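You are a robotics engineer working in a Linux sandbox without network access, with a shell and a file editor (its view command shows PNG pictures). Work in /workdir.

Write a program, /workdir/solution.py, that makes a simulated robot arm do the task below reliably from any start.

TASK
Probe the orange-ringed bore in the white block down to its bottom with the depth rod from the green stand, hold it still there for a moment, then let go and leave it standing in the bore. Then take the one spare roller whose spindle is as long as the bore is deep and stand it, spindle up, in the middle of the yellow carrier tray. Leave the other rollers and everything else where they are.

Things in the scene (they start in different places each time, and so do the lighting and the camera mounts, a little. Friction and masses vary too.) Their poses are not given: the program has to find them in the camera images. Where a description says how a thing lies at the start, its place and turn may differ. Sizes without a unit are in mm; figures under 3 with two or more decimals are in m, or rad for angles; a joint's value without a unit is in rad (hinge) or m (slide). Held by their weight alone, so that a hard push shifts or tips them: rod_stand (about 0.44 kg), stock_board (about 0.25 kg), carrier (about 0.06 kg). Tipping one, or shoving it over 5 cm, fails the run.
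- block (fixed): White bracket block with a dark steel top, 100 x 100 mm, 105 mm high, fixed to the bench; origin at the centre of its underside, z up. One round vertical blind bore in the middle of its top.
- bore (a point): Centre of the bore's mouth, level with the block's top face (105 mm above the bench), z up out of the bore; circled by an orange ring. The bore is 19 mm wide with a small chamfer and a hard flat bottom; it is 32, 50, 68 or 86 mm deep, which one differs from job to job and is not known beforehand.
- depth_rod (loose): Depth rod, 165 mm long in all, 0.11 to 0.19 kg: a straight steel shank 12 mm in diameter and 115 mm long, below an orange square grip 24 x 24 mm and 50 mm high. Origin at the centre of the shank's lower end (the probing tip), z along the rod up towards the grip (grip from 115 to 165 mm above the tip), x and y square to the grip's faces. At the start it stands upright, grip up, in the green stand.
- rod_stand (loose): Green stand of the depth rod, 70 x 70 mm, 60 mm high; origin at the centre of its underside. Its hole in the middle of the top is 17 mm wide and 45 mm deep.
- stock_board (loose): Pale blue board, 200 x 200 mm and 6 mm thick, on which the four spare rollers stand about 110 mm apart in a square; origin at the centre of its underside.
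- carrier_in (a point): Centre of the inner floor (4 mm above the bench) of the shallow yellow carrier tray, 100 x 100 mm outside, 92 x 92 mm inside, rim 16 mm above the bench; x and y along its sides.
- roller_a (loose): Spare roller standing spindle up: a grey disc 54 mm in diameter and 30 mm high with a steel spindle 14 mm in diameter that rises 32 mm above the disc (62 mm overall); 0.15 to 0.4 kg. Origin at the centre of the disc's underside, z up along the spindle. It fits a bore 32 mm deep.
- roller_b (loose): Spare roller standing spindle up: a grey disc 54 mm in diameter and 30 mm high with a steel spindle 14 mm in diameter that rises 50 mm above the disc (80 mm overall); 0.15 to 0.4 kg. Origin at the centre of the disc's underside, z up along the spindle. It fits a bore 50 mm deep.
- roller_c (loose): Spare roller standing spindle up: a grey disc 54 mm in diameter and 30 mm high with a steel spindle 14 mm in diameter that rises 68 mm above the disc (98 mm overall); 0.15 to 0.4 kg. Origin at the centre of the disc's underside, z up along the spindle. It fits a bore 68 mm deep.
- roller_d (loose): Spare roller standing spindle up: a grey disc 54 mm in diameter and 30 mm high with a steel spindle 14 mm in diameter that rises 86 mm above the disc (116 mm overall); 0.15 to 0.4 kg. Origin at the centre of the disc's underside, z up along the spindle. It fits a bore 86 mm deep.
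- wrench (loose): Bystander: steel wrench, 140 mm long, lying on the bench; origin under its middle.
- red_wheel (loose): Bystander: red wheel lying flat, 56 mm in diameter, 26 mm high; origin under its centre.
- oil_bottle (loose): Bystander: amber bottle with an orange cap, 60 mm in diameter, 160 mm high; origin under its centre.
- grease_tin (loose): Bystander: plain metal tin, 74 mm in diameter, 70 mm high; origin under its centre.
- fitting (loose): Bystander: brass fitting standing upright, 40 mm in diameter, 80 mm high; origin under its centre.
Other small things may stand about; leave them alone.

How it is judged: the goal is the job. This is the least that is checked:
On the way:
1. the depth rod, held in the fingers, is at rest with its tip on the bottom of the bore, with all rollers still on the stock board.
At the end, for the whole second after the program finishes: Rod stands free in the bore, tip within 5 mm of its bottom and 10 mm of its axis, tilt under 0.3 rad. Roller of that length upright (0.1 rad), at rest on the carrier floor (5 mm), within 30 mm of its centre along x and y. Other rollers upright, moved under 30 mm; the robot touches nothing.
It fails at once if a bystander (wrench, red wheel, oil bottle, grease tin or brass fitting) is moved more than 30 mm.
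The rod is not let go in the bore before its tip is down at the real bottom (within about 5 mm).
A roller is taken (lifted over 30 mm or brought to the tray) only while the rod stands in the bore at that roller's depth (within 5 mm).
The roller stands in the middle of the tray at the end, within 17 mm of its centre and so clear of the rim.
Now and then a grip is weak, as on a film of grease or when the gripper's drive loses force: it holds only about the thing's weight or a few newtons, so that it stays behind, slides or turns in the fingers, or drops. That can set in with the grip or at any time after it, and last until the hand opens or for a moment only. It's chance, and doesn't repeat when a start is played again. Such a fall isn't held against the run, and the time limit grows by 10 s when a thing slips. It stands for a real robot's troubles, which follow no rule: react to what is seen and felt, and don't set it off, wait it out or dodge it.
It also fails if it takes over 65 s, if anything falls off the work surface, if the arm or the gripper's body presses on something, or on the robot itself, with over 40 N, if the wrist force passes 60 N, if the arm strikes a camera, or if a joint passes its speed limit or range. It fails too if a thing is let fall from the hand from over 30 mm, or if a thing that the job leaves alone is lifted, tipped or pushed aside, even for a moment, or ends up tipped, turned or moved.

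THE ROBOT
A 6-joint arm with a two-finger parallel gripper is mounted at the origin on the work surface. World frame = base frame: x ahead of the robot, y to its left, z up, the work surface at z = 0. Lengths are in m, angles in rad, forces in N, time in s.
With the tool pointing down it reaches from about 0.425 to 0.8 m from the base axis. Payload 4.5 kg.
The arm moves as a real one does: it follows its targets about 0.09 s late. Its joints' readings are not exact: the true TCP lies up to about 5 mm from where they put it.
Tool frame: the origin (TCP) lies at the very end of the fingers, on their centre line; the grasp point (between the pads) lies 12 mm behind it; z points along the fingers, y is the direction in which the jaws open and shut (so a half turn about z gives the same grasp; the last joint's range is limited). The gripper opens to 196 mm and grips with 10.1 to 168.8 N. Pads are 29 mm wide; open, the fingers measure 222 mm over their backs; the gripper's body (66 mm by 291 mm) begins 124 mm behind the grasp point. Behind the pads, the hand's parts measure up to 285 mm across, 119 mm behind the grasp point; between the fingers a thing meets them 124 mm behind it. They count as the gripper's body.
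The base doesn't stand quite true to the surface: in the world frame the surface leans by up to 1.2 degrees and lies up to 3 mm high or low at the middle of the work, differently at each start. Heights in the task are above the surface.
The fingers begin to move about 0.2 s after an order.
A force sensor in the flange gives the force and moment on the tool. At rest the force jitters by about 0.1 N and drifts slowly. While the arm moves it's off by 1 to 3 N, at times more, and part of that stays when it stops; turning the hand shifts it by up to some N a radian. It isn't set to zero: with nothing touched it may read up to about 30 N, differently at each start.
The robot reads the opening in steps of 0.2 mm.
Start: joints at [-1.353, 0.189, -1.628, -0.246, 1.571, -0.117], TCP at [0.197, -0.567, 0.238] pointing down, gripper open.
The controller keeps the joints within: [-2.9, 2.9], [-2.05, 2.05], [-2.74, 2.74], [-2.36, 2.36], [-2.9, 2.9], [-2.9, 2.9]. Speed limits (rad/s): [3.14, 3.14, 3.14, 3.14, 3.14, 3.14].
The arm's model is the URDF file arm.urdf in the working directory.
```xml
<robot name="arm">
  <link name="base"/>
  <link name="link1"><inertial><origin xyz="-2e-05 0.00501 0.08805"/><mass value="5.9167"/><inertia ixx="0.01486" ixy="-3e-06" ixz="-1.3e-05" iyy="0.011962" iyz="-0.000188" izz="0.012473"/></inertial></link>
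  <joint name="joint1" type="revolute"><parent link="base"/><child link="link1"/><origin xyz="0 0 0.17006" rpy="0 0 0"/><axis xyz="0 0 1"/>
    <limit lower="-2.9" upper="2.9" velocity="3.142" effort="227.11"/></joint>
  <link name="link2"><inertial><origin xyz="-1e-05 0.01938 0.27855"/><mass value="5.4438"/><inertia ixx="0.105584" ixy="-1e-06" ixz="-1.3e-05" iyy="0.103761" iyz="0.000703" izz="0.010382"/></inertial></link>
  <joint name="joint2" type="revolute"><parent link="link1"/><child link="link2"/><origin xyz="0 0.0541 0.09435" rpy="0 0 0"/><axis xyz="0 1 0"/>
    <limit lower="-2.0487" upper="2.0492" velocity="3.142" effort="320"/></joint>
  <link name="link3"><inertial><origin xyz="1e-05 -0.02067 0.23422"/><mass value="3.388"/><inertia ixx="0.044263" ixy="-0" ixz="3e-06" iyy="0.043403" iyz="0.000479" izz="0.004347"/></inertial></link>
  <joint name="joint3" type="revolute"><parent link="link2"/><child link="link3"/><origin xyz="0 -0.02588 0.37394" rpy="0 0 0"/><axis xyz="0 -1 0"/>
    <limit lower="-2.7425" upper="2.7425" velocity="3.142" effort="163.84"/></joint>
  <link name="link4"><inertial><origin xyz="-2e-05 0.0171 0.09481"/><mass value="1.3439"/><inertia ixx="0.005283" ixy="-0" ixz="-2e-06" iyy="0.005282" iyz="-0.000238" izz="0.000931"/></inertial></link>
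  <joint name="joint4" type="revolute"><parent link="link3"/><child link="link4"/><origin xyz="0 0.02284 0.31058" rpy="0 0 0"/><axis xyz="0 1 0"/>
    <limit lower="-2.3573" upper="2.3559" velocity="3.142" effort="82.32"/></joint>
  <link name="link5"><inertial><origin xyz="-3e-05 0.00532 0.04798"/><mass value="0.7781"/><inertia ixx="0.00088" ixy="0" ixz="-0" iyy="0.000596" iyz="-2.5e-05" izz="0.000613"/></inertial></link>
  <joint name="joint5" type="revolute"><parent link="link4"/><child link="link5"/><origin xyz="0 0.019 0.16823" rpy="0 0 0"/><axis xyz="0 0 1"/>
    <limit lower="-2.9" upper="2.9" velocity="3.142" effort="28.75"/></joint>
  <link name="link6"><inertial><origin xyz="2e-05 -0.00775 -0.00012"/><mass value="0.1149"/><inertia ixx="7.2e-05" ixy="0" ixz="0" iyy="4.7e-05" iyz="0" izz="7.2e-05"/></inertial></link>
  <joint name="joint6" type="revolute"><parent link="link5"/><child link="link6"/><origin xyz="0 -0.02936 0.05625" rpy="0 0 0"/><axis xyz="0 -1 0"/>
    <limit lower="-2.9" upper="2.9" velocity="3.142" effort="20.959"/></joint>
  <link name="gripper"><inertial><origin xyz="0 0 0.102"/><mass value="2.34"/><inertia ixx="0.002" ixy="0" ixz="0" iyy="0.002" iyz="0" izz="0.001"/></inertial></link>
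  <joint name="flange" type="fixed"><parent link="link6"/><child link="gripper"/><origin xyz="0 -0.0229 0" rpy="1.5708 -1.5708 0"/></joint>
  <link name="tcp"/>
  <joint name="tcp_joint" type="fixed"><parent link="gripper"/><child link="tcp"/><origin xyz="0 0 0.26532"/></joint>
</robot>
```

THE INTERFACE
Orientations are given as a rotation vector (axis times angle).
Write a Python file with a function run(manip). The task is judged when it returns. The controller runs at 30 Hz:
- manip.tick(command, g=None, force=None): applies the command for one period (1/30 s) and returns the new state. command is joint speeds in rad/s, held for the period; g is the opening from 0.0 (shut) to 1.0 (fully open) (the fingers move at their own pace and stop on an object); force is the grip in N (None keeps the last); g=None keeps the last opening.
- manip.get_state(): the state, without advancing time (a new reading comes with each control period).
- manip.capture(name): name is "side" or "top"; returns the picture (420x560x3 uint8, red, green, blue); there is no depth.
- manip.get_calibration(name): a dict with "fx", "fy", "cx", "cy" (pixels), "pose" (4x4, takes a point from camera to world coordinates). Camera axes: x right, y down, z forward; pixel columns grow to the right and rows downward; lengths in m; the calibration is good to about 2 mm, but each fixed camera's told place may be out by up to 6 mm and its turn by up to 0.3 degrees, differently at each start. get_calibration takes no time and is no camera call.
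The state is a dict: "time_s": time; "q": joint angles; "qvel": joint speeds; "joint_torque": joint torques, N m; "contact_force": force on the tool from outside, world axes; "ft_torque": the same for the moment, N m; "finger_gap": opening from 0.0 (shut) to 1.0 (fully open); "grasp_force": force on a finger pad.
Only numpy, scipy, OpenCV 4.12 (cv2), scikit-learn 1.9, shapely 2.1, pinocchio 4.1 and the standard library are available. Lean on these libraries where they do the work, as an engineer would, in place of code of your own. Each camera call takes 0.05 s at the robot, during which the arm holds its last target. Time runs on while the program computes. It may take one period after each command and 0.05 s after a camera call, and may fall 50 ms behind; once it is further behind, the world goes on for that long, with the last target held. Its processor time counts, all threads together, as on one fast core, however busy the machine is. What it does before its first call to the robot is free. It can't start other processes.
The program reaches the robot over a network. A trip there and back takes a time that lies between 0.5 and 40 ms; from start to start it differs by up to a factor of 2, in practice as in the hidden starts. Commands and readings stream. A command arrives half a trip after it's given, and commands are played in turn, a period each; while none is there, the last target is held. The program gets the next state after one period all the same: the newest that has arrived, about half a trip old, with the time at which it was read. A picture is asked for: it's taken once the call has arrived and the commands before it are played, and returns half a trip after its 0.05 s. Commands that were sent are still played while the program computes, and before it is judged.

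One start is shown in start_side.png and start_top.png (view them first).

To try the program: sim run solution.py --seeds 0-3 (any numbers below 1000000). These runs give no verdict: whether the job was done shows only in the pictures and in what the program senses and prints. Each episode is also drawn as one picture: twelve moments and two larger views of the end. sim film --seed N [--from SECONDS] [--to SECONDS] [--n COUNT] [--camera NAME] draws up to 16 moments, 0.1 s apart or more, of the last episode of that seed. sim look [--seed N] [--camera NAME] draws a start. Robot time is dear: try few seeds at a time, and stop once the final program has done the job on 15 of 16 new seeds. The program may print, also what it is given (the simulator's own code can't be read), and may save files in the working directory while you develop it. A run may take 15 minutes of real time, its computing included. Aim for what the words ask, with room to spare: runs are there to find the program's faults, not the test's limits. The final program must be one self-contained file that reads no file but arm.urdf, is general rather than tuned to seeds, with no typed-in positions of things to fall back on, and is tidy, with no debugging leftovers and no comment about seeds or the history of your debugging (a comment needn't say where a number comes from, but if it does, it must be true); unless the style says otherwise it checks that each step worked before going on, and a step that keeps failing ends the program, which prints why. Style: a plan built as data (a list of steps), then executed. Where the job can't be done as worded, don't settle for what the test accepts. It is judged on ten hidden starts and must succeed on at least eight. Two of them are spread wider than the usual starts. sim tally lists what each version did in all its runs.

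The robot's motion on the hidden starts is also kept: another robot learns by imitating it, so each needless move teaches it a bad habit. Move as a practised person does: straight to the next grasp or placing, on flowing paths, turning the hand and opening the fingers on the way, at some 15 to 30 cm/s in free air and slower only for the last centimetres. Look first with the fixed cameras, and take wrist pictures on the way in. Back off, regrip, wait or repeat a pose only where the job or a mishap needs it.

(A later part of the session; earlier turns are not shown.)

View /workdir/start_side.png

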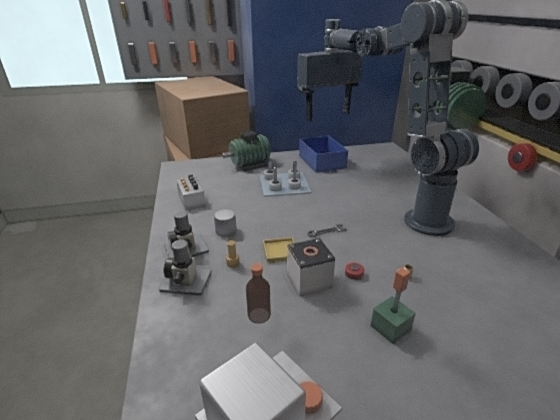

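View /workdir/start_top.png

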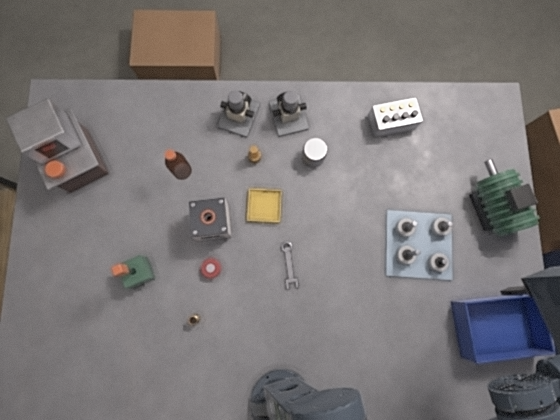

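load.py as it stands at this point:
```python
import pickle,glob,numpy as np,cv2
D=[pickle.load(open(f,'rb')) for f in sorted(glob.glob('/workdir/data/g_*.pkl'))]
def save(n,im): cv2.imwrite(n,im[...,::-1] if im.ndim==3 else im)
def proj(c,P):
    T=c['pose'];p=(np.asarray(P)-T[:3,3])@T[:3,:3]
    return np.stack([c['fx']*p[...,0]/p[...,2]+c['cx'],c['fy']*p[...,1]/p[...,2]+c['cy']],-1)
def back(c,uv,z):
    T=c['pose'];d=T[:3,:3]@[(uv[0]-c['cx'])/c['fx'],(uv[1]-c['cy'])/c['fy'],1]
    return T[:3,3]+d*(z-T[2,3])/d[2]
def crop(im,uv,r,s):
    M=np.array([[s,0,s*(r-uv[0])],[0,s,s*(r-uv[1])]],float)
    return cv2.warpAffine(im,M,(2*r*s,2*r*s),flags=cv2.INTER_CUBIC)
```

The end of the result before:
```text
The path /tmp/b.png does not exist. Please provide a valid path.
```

```bash
cd /workdir; cat >> load.py <<'E'
def wb(im):
    g=np.median(im[110:330,120:440].reshape(-1,3),0); return np.clip(im*(140/g),0,255).astype(np.uint8)
E
python -c "
from load import *
T=[];S=[]
for d in D[:12]:
  im=np.mean(d['top'],0).astype(np.uint8);sd=np.mean(d['side'],0).astype(np.uint8)
  h=cv2.cvtColor(wb(im),cv2.COLOR_RGB2HSV)
  m=cv2.inRange(h,(92,25,100),(110,110,255)); m[330:]=0;m[:,470:]=0
  n,l,st,c=cv2.connectedComponentsWithStats(m);k=1+np.argmax(st[1:,4])
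  P=back(d['top_cal'],c[k],0);print(P,np.median(h[l==k],0))
  T.append(crop(im,c[k],45,5));S.append(crop(sd,proj(d['side_cal'],P+[0,0,.04]),32,7))
save('/tmp/a.png',np.vstack([np.hstack(T[i:i+4]) for i in range(0,12,4)]))
save('/tmp/b.png',np.vstack([np.hstack(S[i:i+4]) for i in range(0,12,4)]))
"
```

View /tmp/a.png

View /tmp/b.png

```text
[ 0.43250939 -0.32285122  0.        ] [101.  34. 166.]
[ 0.50391907 -0.33285856  0.        ] [107.  32. 166.]
[ 0.4145385  -0.30668905  0.        ] [103.  37. 174.]
[ 0.51118227 -0.2728253   0.        ] [102.  32. 160.]
[ 0.49046551 -0.26854333  0.        ] [103.   37.  171.5]
[ 0.40444854 -0.34304991  0.        ] [105.  30. 180.]
[ 0.48852532 -0.28625757  0.        ] [106.  35. 156.]
[ 0.53094538 -0.32380104  0.        ] [105.  30. 152.]
[ 0.48458267 -0.33969449  0.        ] [101.  34. 161.]
[ 0.48823587 -0.23426779  0.        ] [103.  40. 180.]
[ 0.47014513 -0.39310548  0.        ] [103.  33. 154.]
[ 0.53490996 -0.23543962  0.        ] [107.  36. 141.]
```

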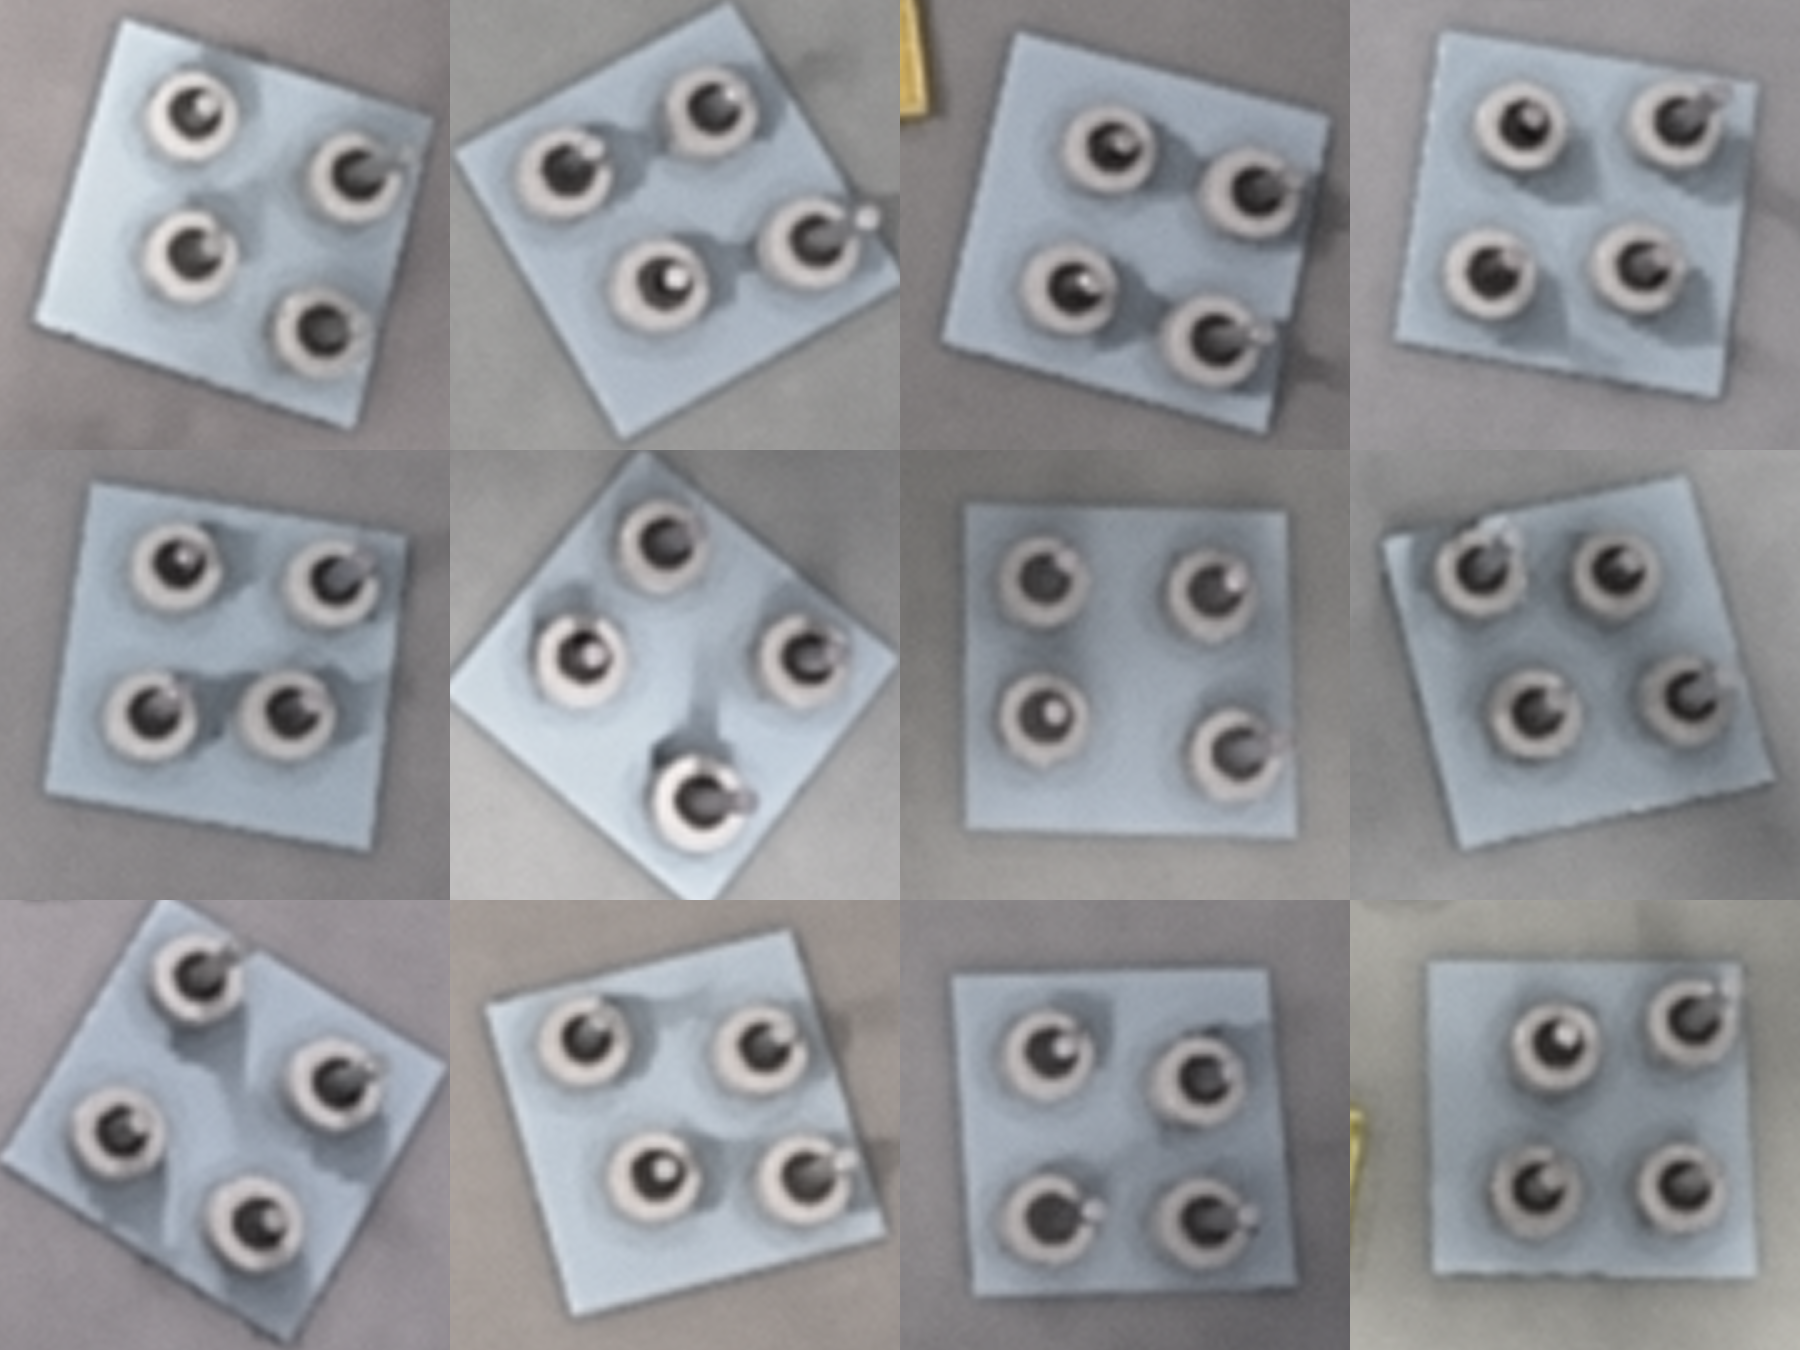

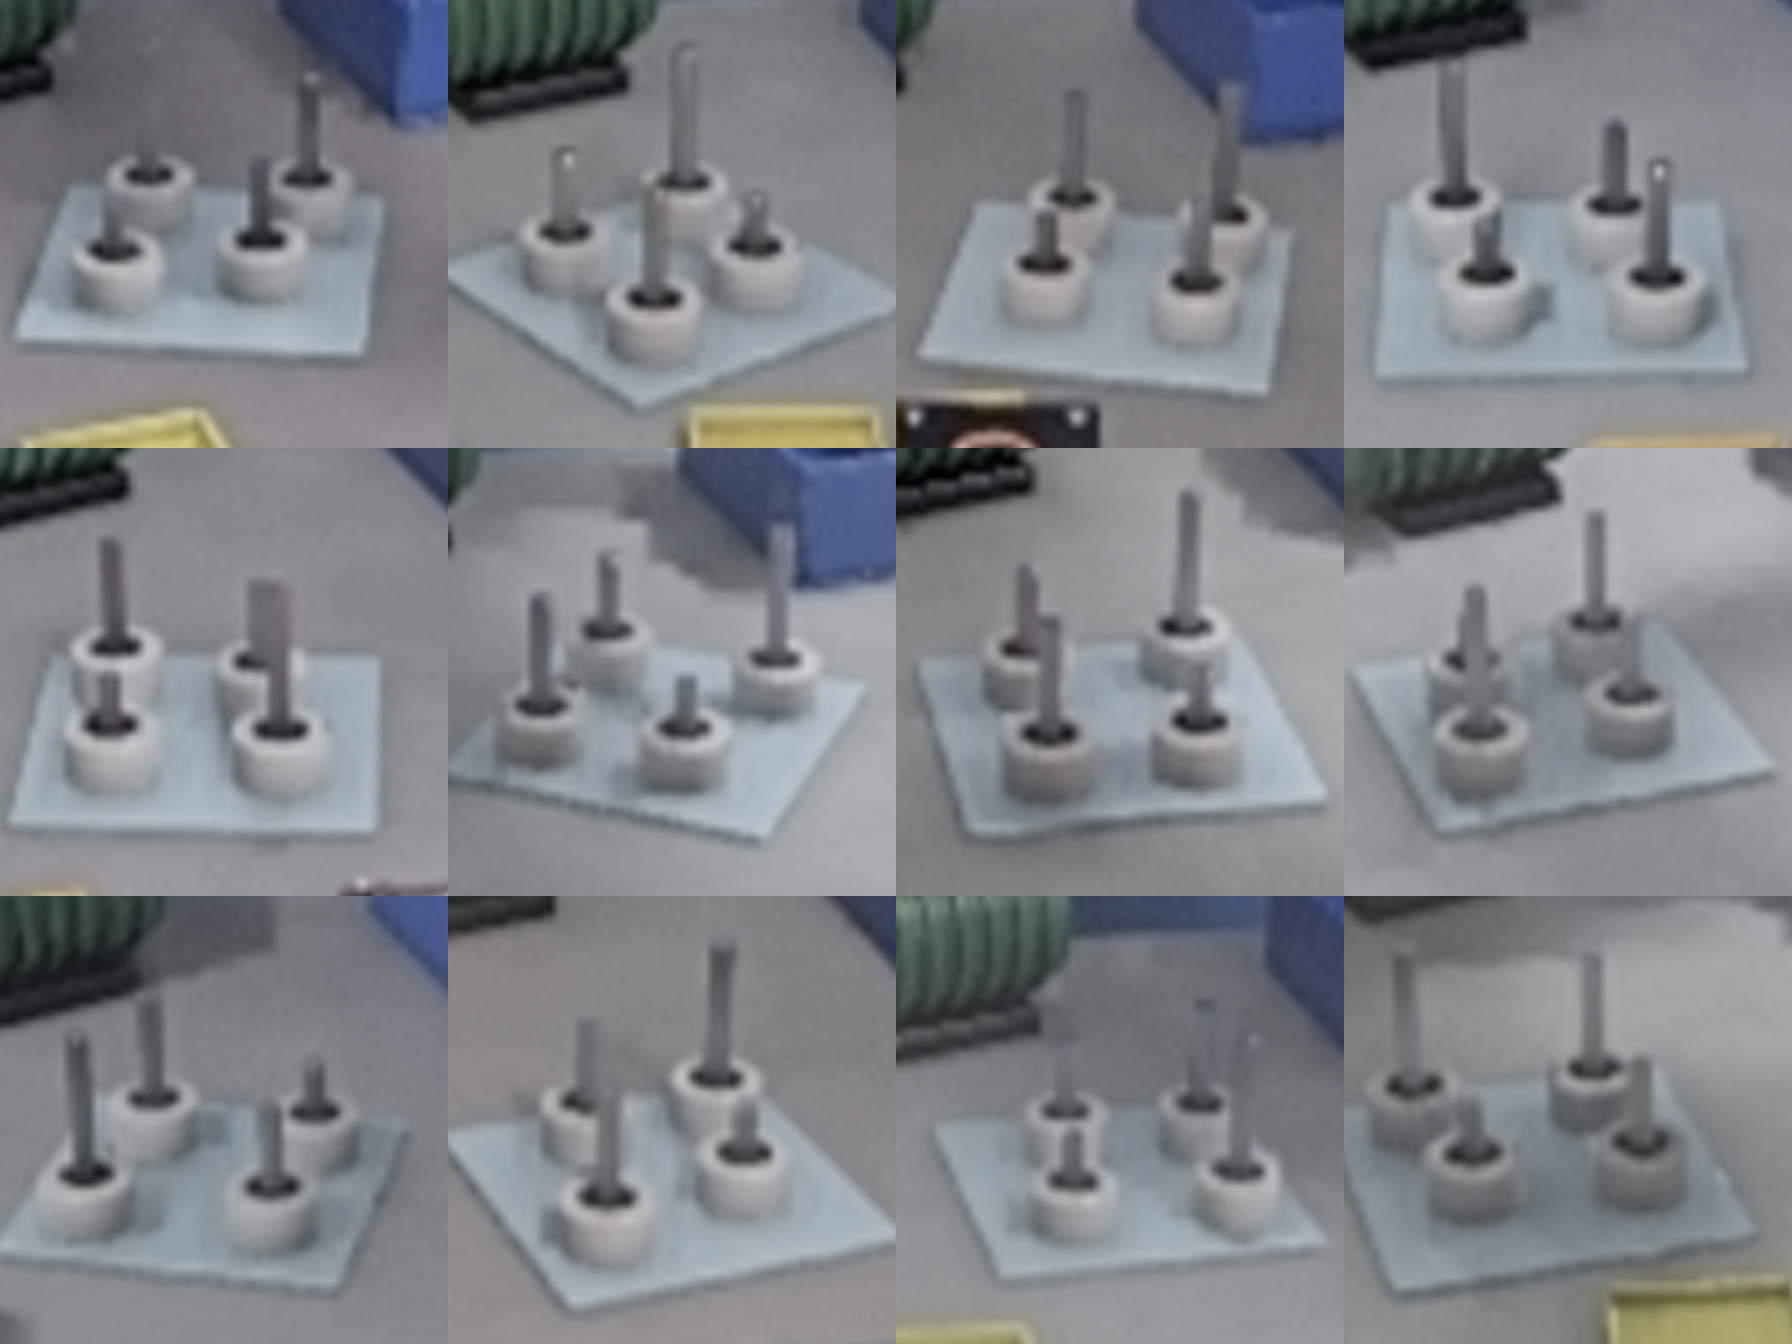

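```bash
cd /workdir; python -c "
from load import *
T=[];S=[]
for d in D[:12]:
  im=np.mean(d['top'],0).astype(np.uint8);sd=np.mean(d['side'],0).astype(np.uint8)
  h=cv2.cvtColor(wb(im),cv2.COLOR_RGB2HSV)
  m=cv2.inRange(h,(55,50,40),(90,255,255)); m[330:]=0;m[:,400:]=0;m[:120]=0
  n,l,st,c=cv2.connectedComponentsWithStats(m);k=1+np.argmax(st[1:,4])
  P=back(d['top_cal'],c[k],0.05);print(P,np.median(h[l==k],0))
  T.append(crop(im,c[k]-[5,0],28,8));S.append(crop(sd,proj(d['side_cal'],P+[0,0,.06]),45,5))
save('/tmp/a.png',np.vstack([np.hstack(T[i:i+4]) for i in range(0,12,4)]))
save('/tmp/b.png',np.vstack([np.hstack(S[i:i+4]) for i in range(0,12,4)]))
"
```

View /tmp/a.png

View /tmp/b.png

```text
[0.5132378  0.27387112 0.05      ] [ 72.  62. 140.]
[0.43110455 0.36344062 0.05      ] [70. 58. 68.]
[0.35458199 0.27846567 0.05      ] [71. 58. 79.]
[0.41075925 0.34948558 0.05      ] [ 71.  53. 100.]
[0.51577879 0.32466192 0.05      ] [ 73.  57. 138.]
[0.41742382 0.35393009 0.05      ] [ 71.  56. 123.]
[0.55596877 0.42203524 0.05      ] [ 74.  56. 122.]
[0.42989824 0.3391823  0.05      ] [ 71.  53. 104.]
[0.49576981 0.29688769 0.05      ] [ 71.  54. 111.]
[0.51074268 0.33862257 0.05      ] [ 76.  58. 128.]
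[0.47652525 0.26329944 0.05      ] [ 73.  51. 123.]
[0.43444841 0.42811322 0.05      ] [ 76.  53. 111.]
```

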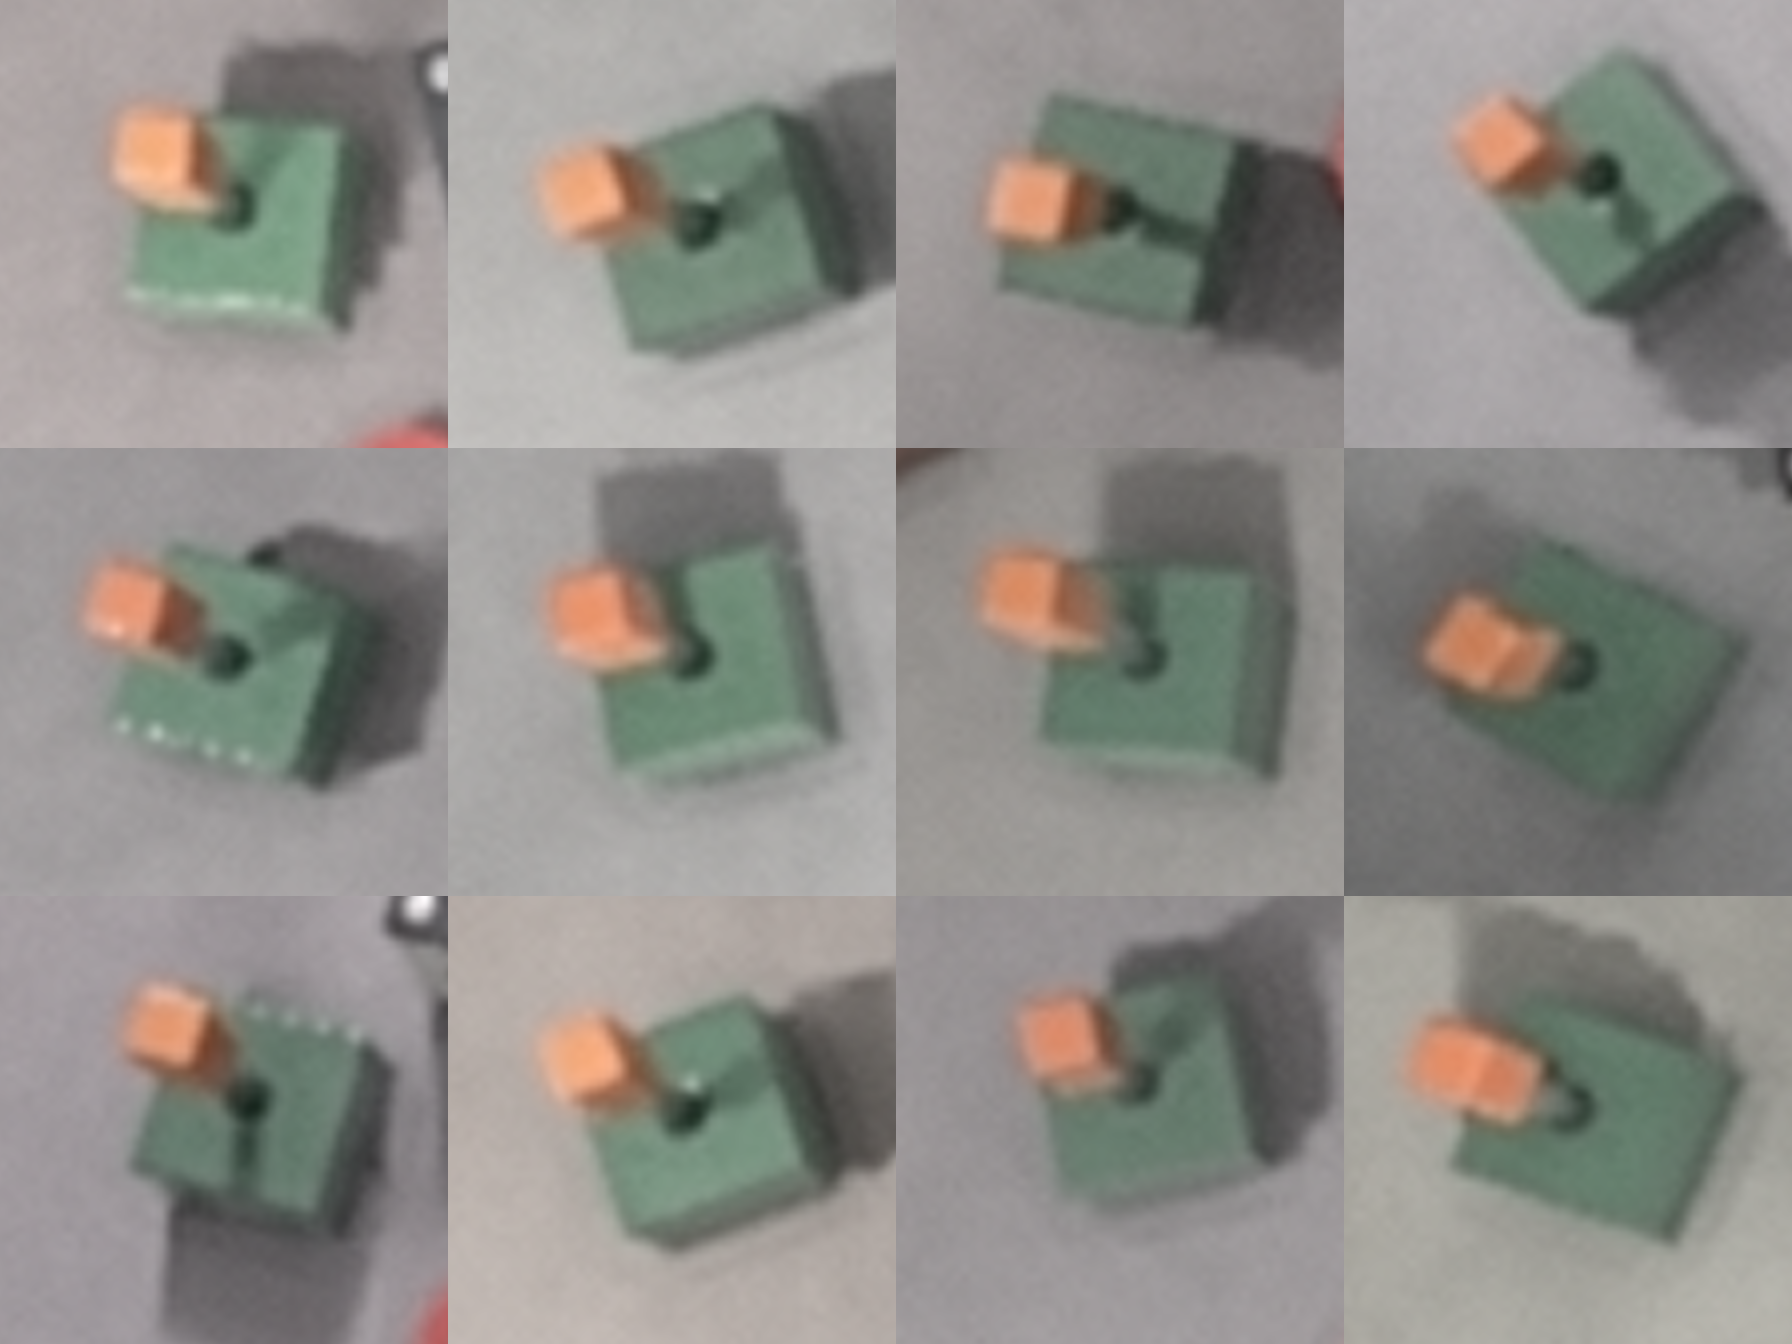

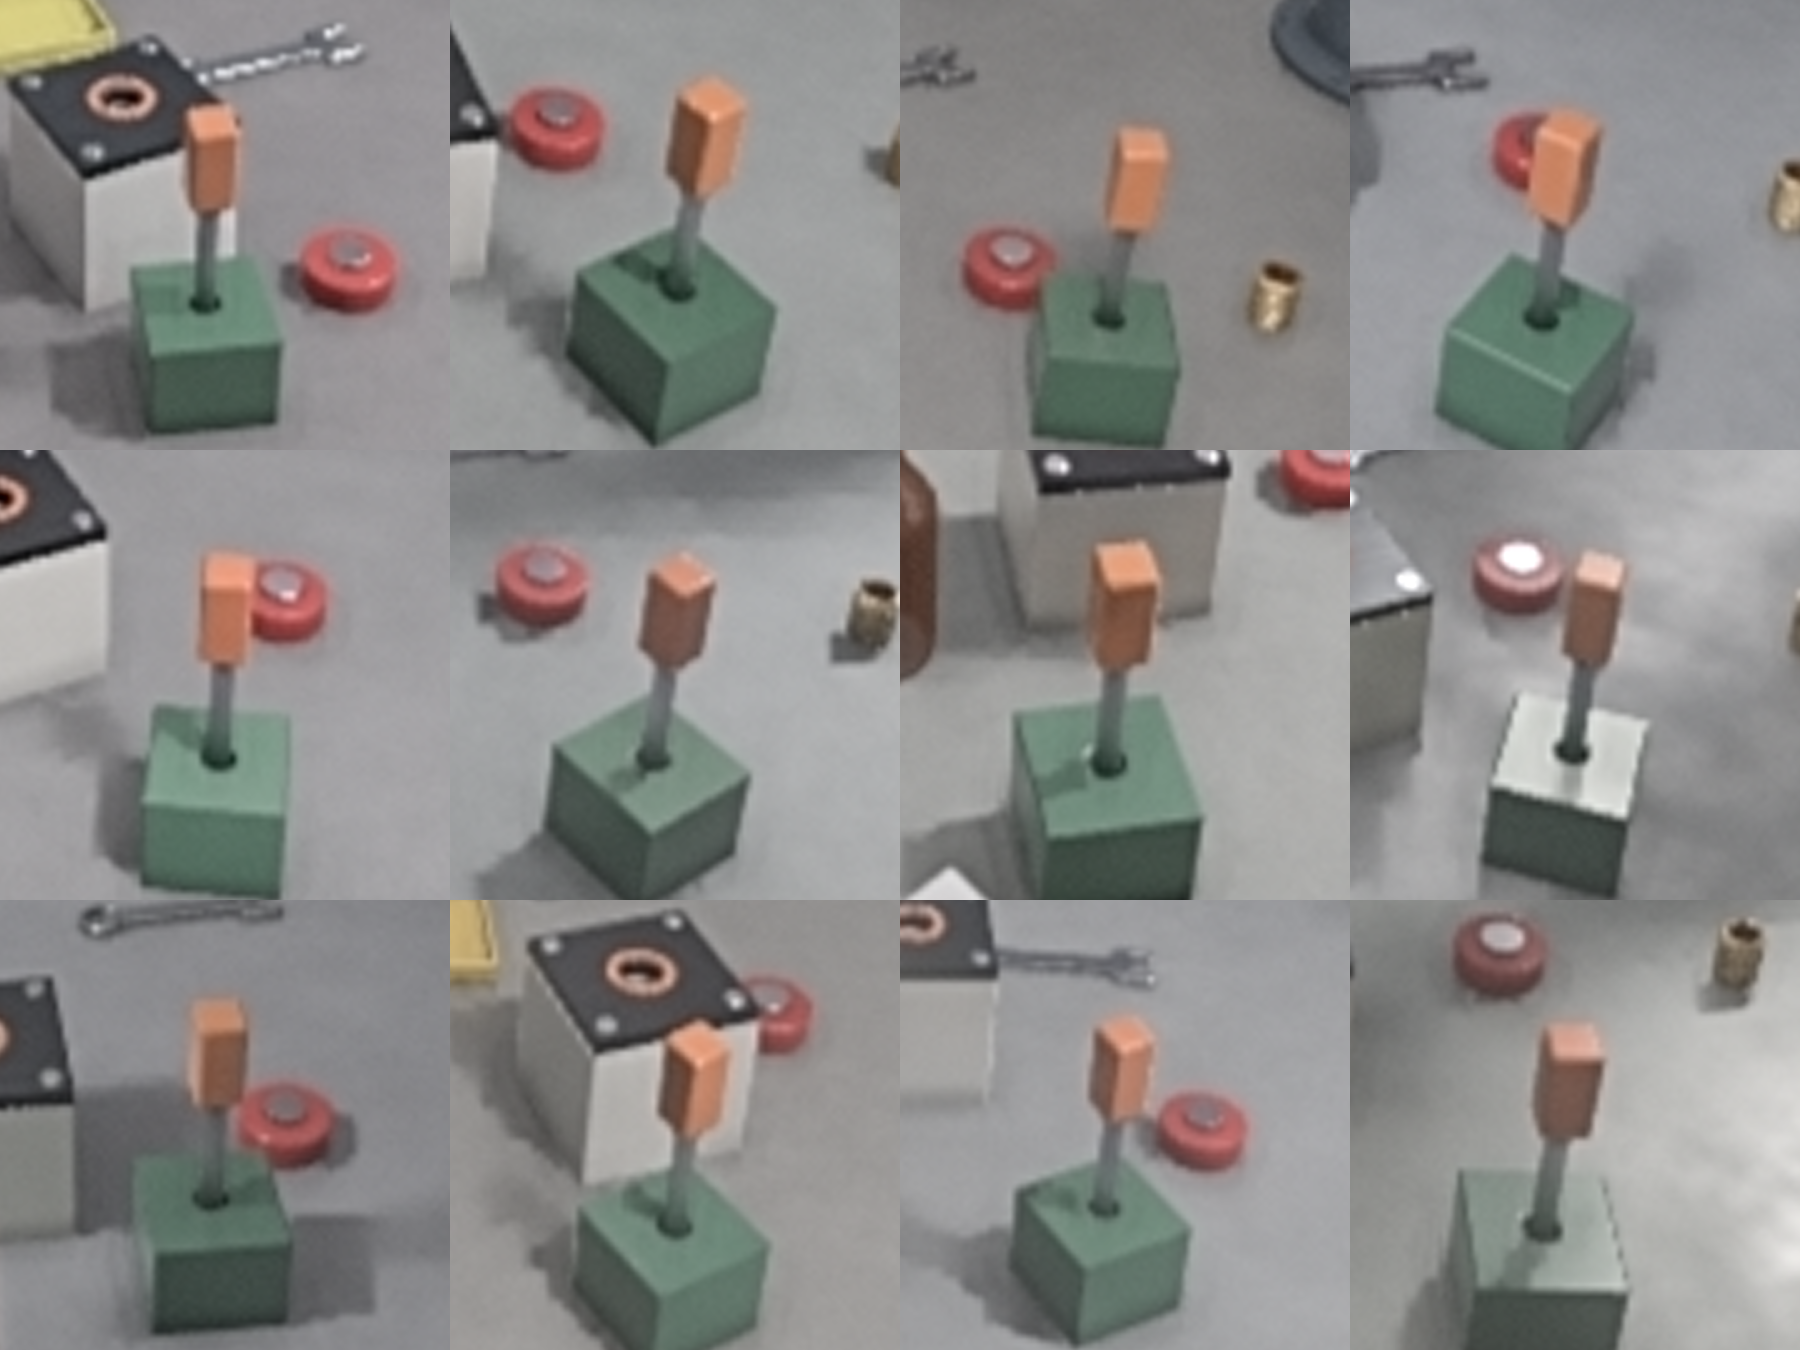

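```bash
cd /workdir; mkdir -p logs; cat > rec.py <<'E'
import pickle,time,numpy as np
class Rec:
    def __init__(s,m): s.m=m; s.ticks=[]; s.pics=[]; s.notes=[]; s.cal={n:m.get_calibration(n) for n in('top','side')}
    def tick(s,c,g=None,force=None):
        st=s.m.tick(c,g,force); s.ticks.append((np.array(c),g,force,st)); return st
    def get_state(s): return s.m.get_state()
    def get_calibration(s,n): return s.m.get_calibration(n)
    def capture(s,n):
        im=s.m.capture(n); s.pics.append((n,len(s.ticks),s.m.get_state(),im)); return im
    def dump(s):
        f='/workdir/logs/%d.pkl'%(time.time_ns()//1000%10**11)
        pickle.dump(dict(ticks=s.ticks,pics=s.pics,cal=s.cal,notes=s.notes),open(f,'wb')); print('log',f)
E
cat > ex1.py <<'E'
import sys; sys.path.insert(0,'/workdir')
import numpy as np, cv2, pinocchio as pin
from rec import Rec
from load import proj,back,wb
M=pin.buildModelFromUrdf('/workdir/arm.urdf');Dt=M.createData();F=M.getFrameId('tcp')
def fk(q): pin.framesForwardKinematics(M,Dt,q); return Dt.oMf[F].copy()
def ik(q,p,R):
    q=q.copy()
    for _ in range(4):
        T=fk(q);e=np.r_[p-T.translation,pin.log3(R@T.rotation.T)]
        q+=np.linalg.solve(pin.computeFrameJacobian(M,Dt,q,F,pin.LOCAL_WORLD_ALIGNED),e)
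    return q
def down(a): # a: heading of the jaw axis
    y=np.array([np.cos(a),np.sin(a),0]);z=np.array([0,0,-1.]);return np.c_[np.cross(y,z),y,z]
def run(m):
    m=Rec(m); q=[m.get_state()['q'].copy()]
    T=fk(q[0]);print(T)
    im=m.capture('top');m.capture('side');c=m.cal['top']
    h=cv2.cvtColor(wb(im),cv2.COLOR_RGB2HSV)
    g=cv2.inRange(h,(55,40,40),(90,255,255)); g[330:]=0;g[:,400:]=0;g[:120]=0
    n,l,st,cc=cv2.connectedComponentsWithStats(g);k=1+np.argmax(st[1:,4]);P=back(c,cc[k],0.045);print(P)
    def go(p,a,t,g=None):
        T=fk(q[0]);R=down(a);w=pin.log3(R@T.rotation.T);n=int(t*30)
        for i in range(1,n+1):
            s=i/n;s=s**3*(10-15*s+6*s*s)
            qn=ik(q[0],T.translation+s*(np.array(p)-T.translation),pin.exp3(w*s)@T.rotation)
            m.tick((qn-q[0])*30,g,40);q[0]=qn
        for i in range(10): m.tick(np.zeros(6))
        m.capture('top');m.capture('side')
    go([.5,-.1,.26],0,2,.4)
    go([P[0],P[1],.21],0,2,.3)
    go([P[0],P[1],.21],.7,.8,.3)
    go([P[0],P[1],.21],-.7,1,.5)
    go([.55,.15,.26],0,1.2,.12)
    go([.5,-.3,.15],0,2,.25)
    m.dump()
E
sim run ex1.py --seeds 0
```

```text
seed 0: ran (13.02 s)
  peaks (forces smoothed over 0.04 s; joint_speed as a share of its limit): {'wrist_N': 2.34, 'joint_speed': 0.82}
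  printed:
      R =
         0.32859    -0.944473 -0.000341087
       -0.944471     -0.32859   0.00157638
     -0.00160092 -0.000195835    -0.999999
      p =  0.197068 -0.566254  0.237726
    
    [0.43161929 0.35568808 0.045     ]
    log /workdir/logs/19881606625.pkl
seed 0 drawn, picture: /workdir/pics/film_15_0.png
1 run
```

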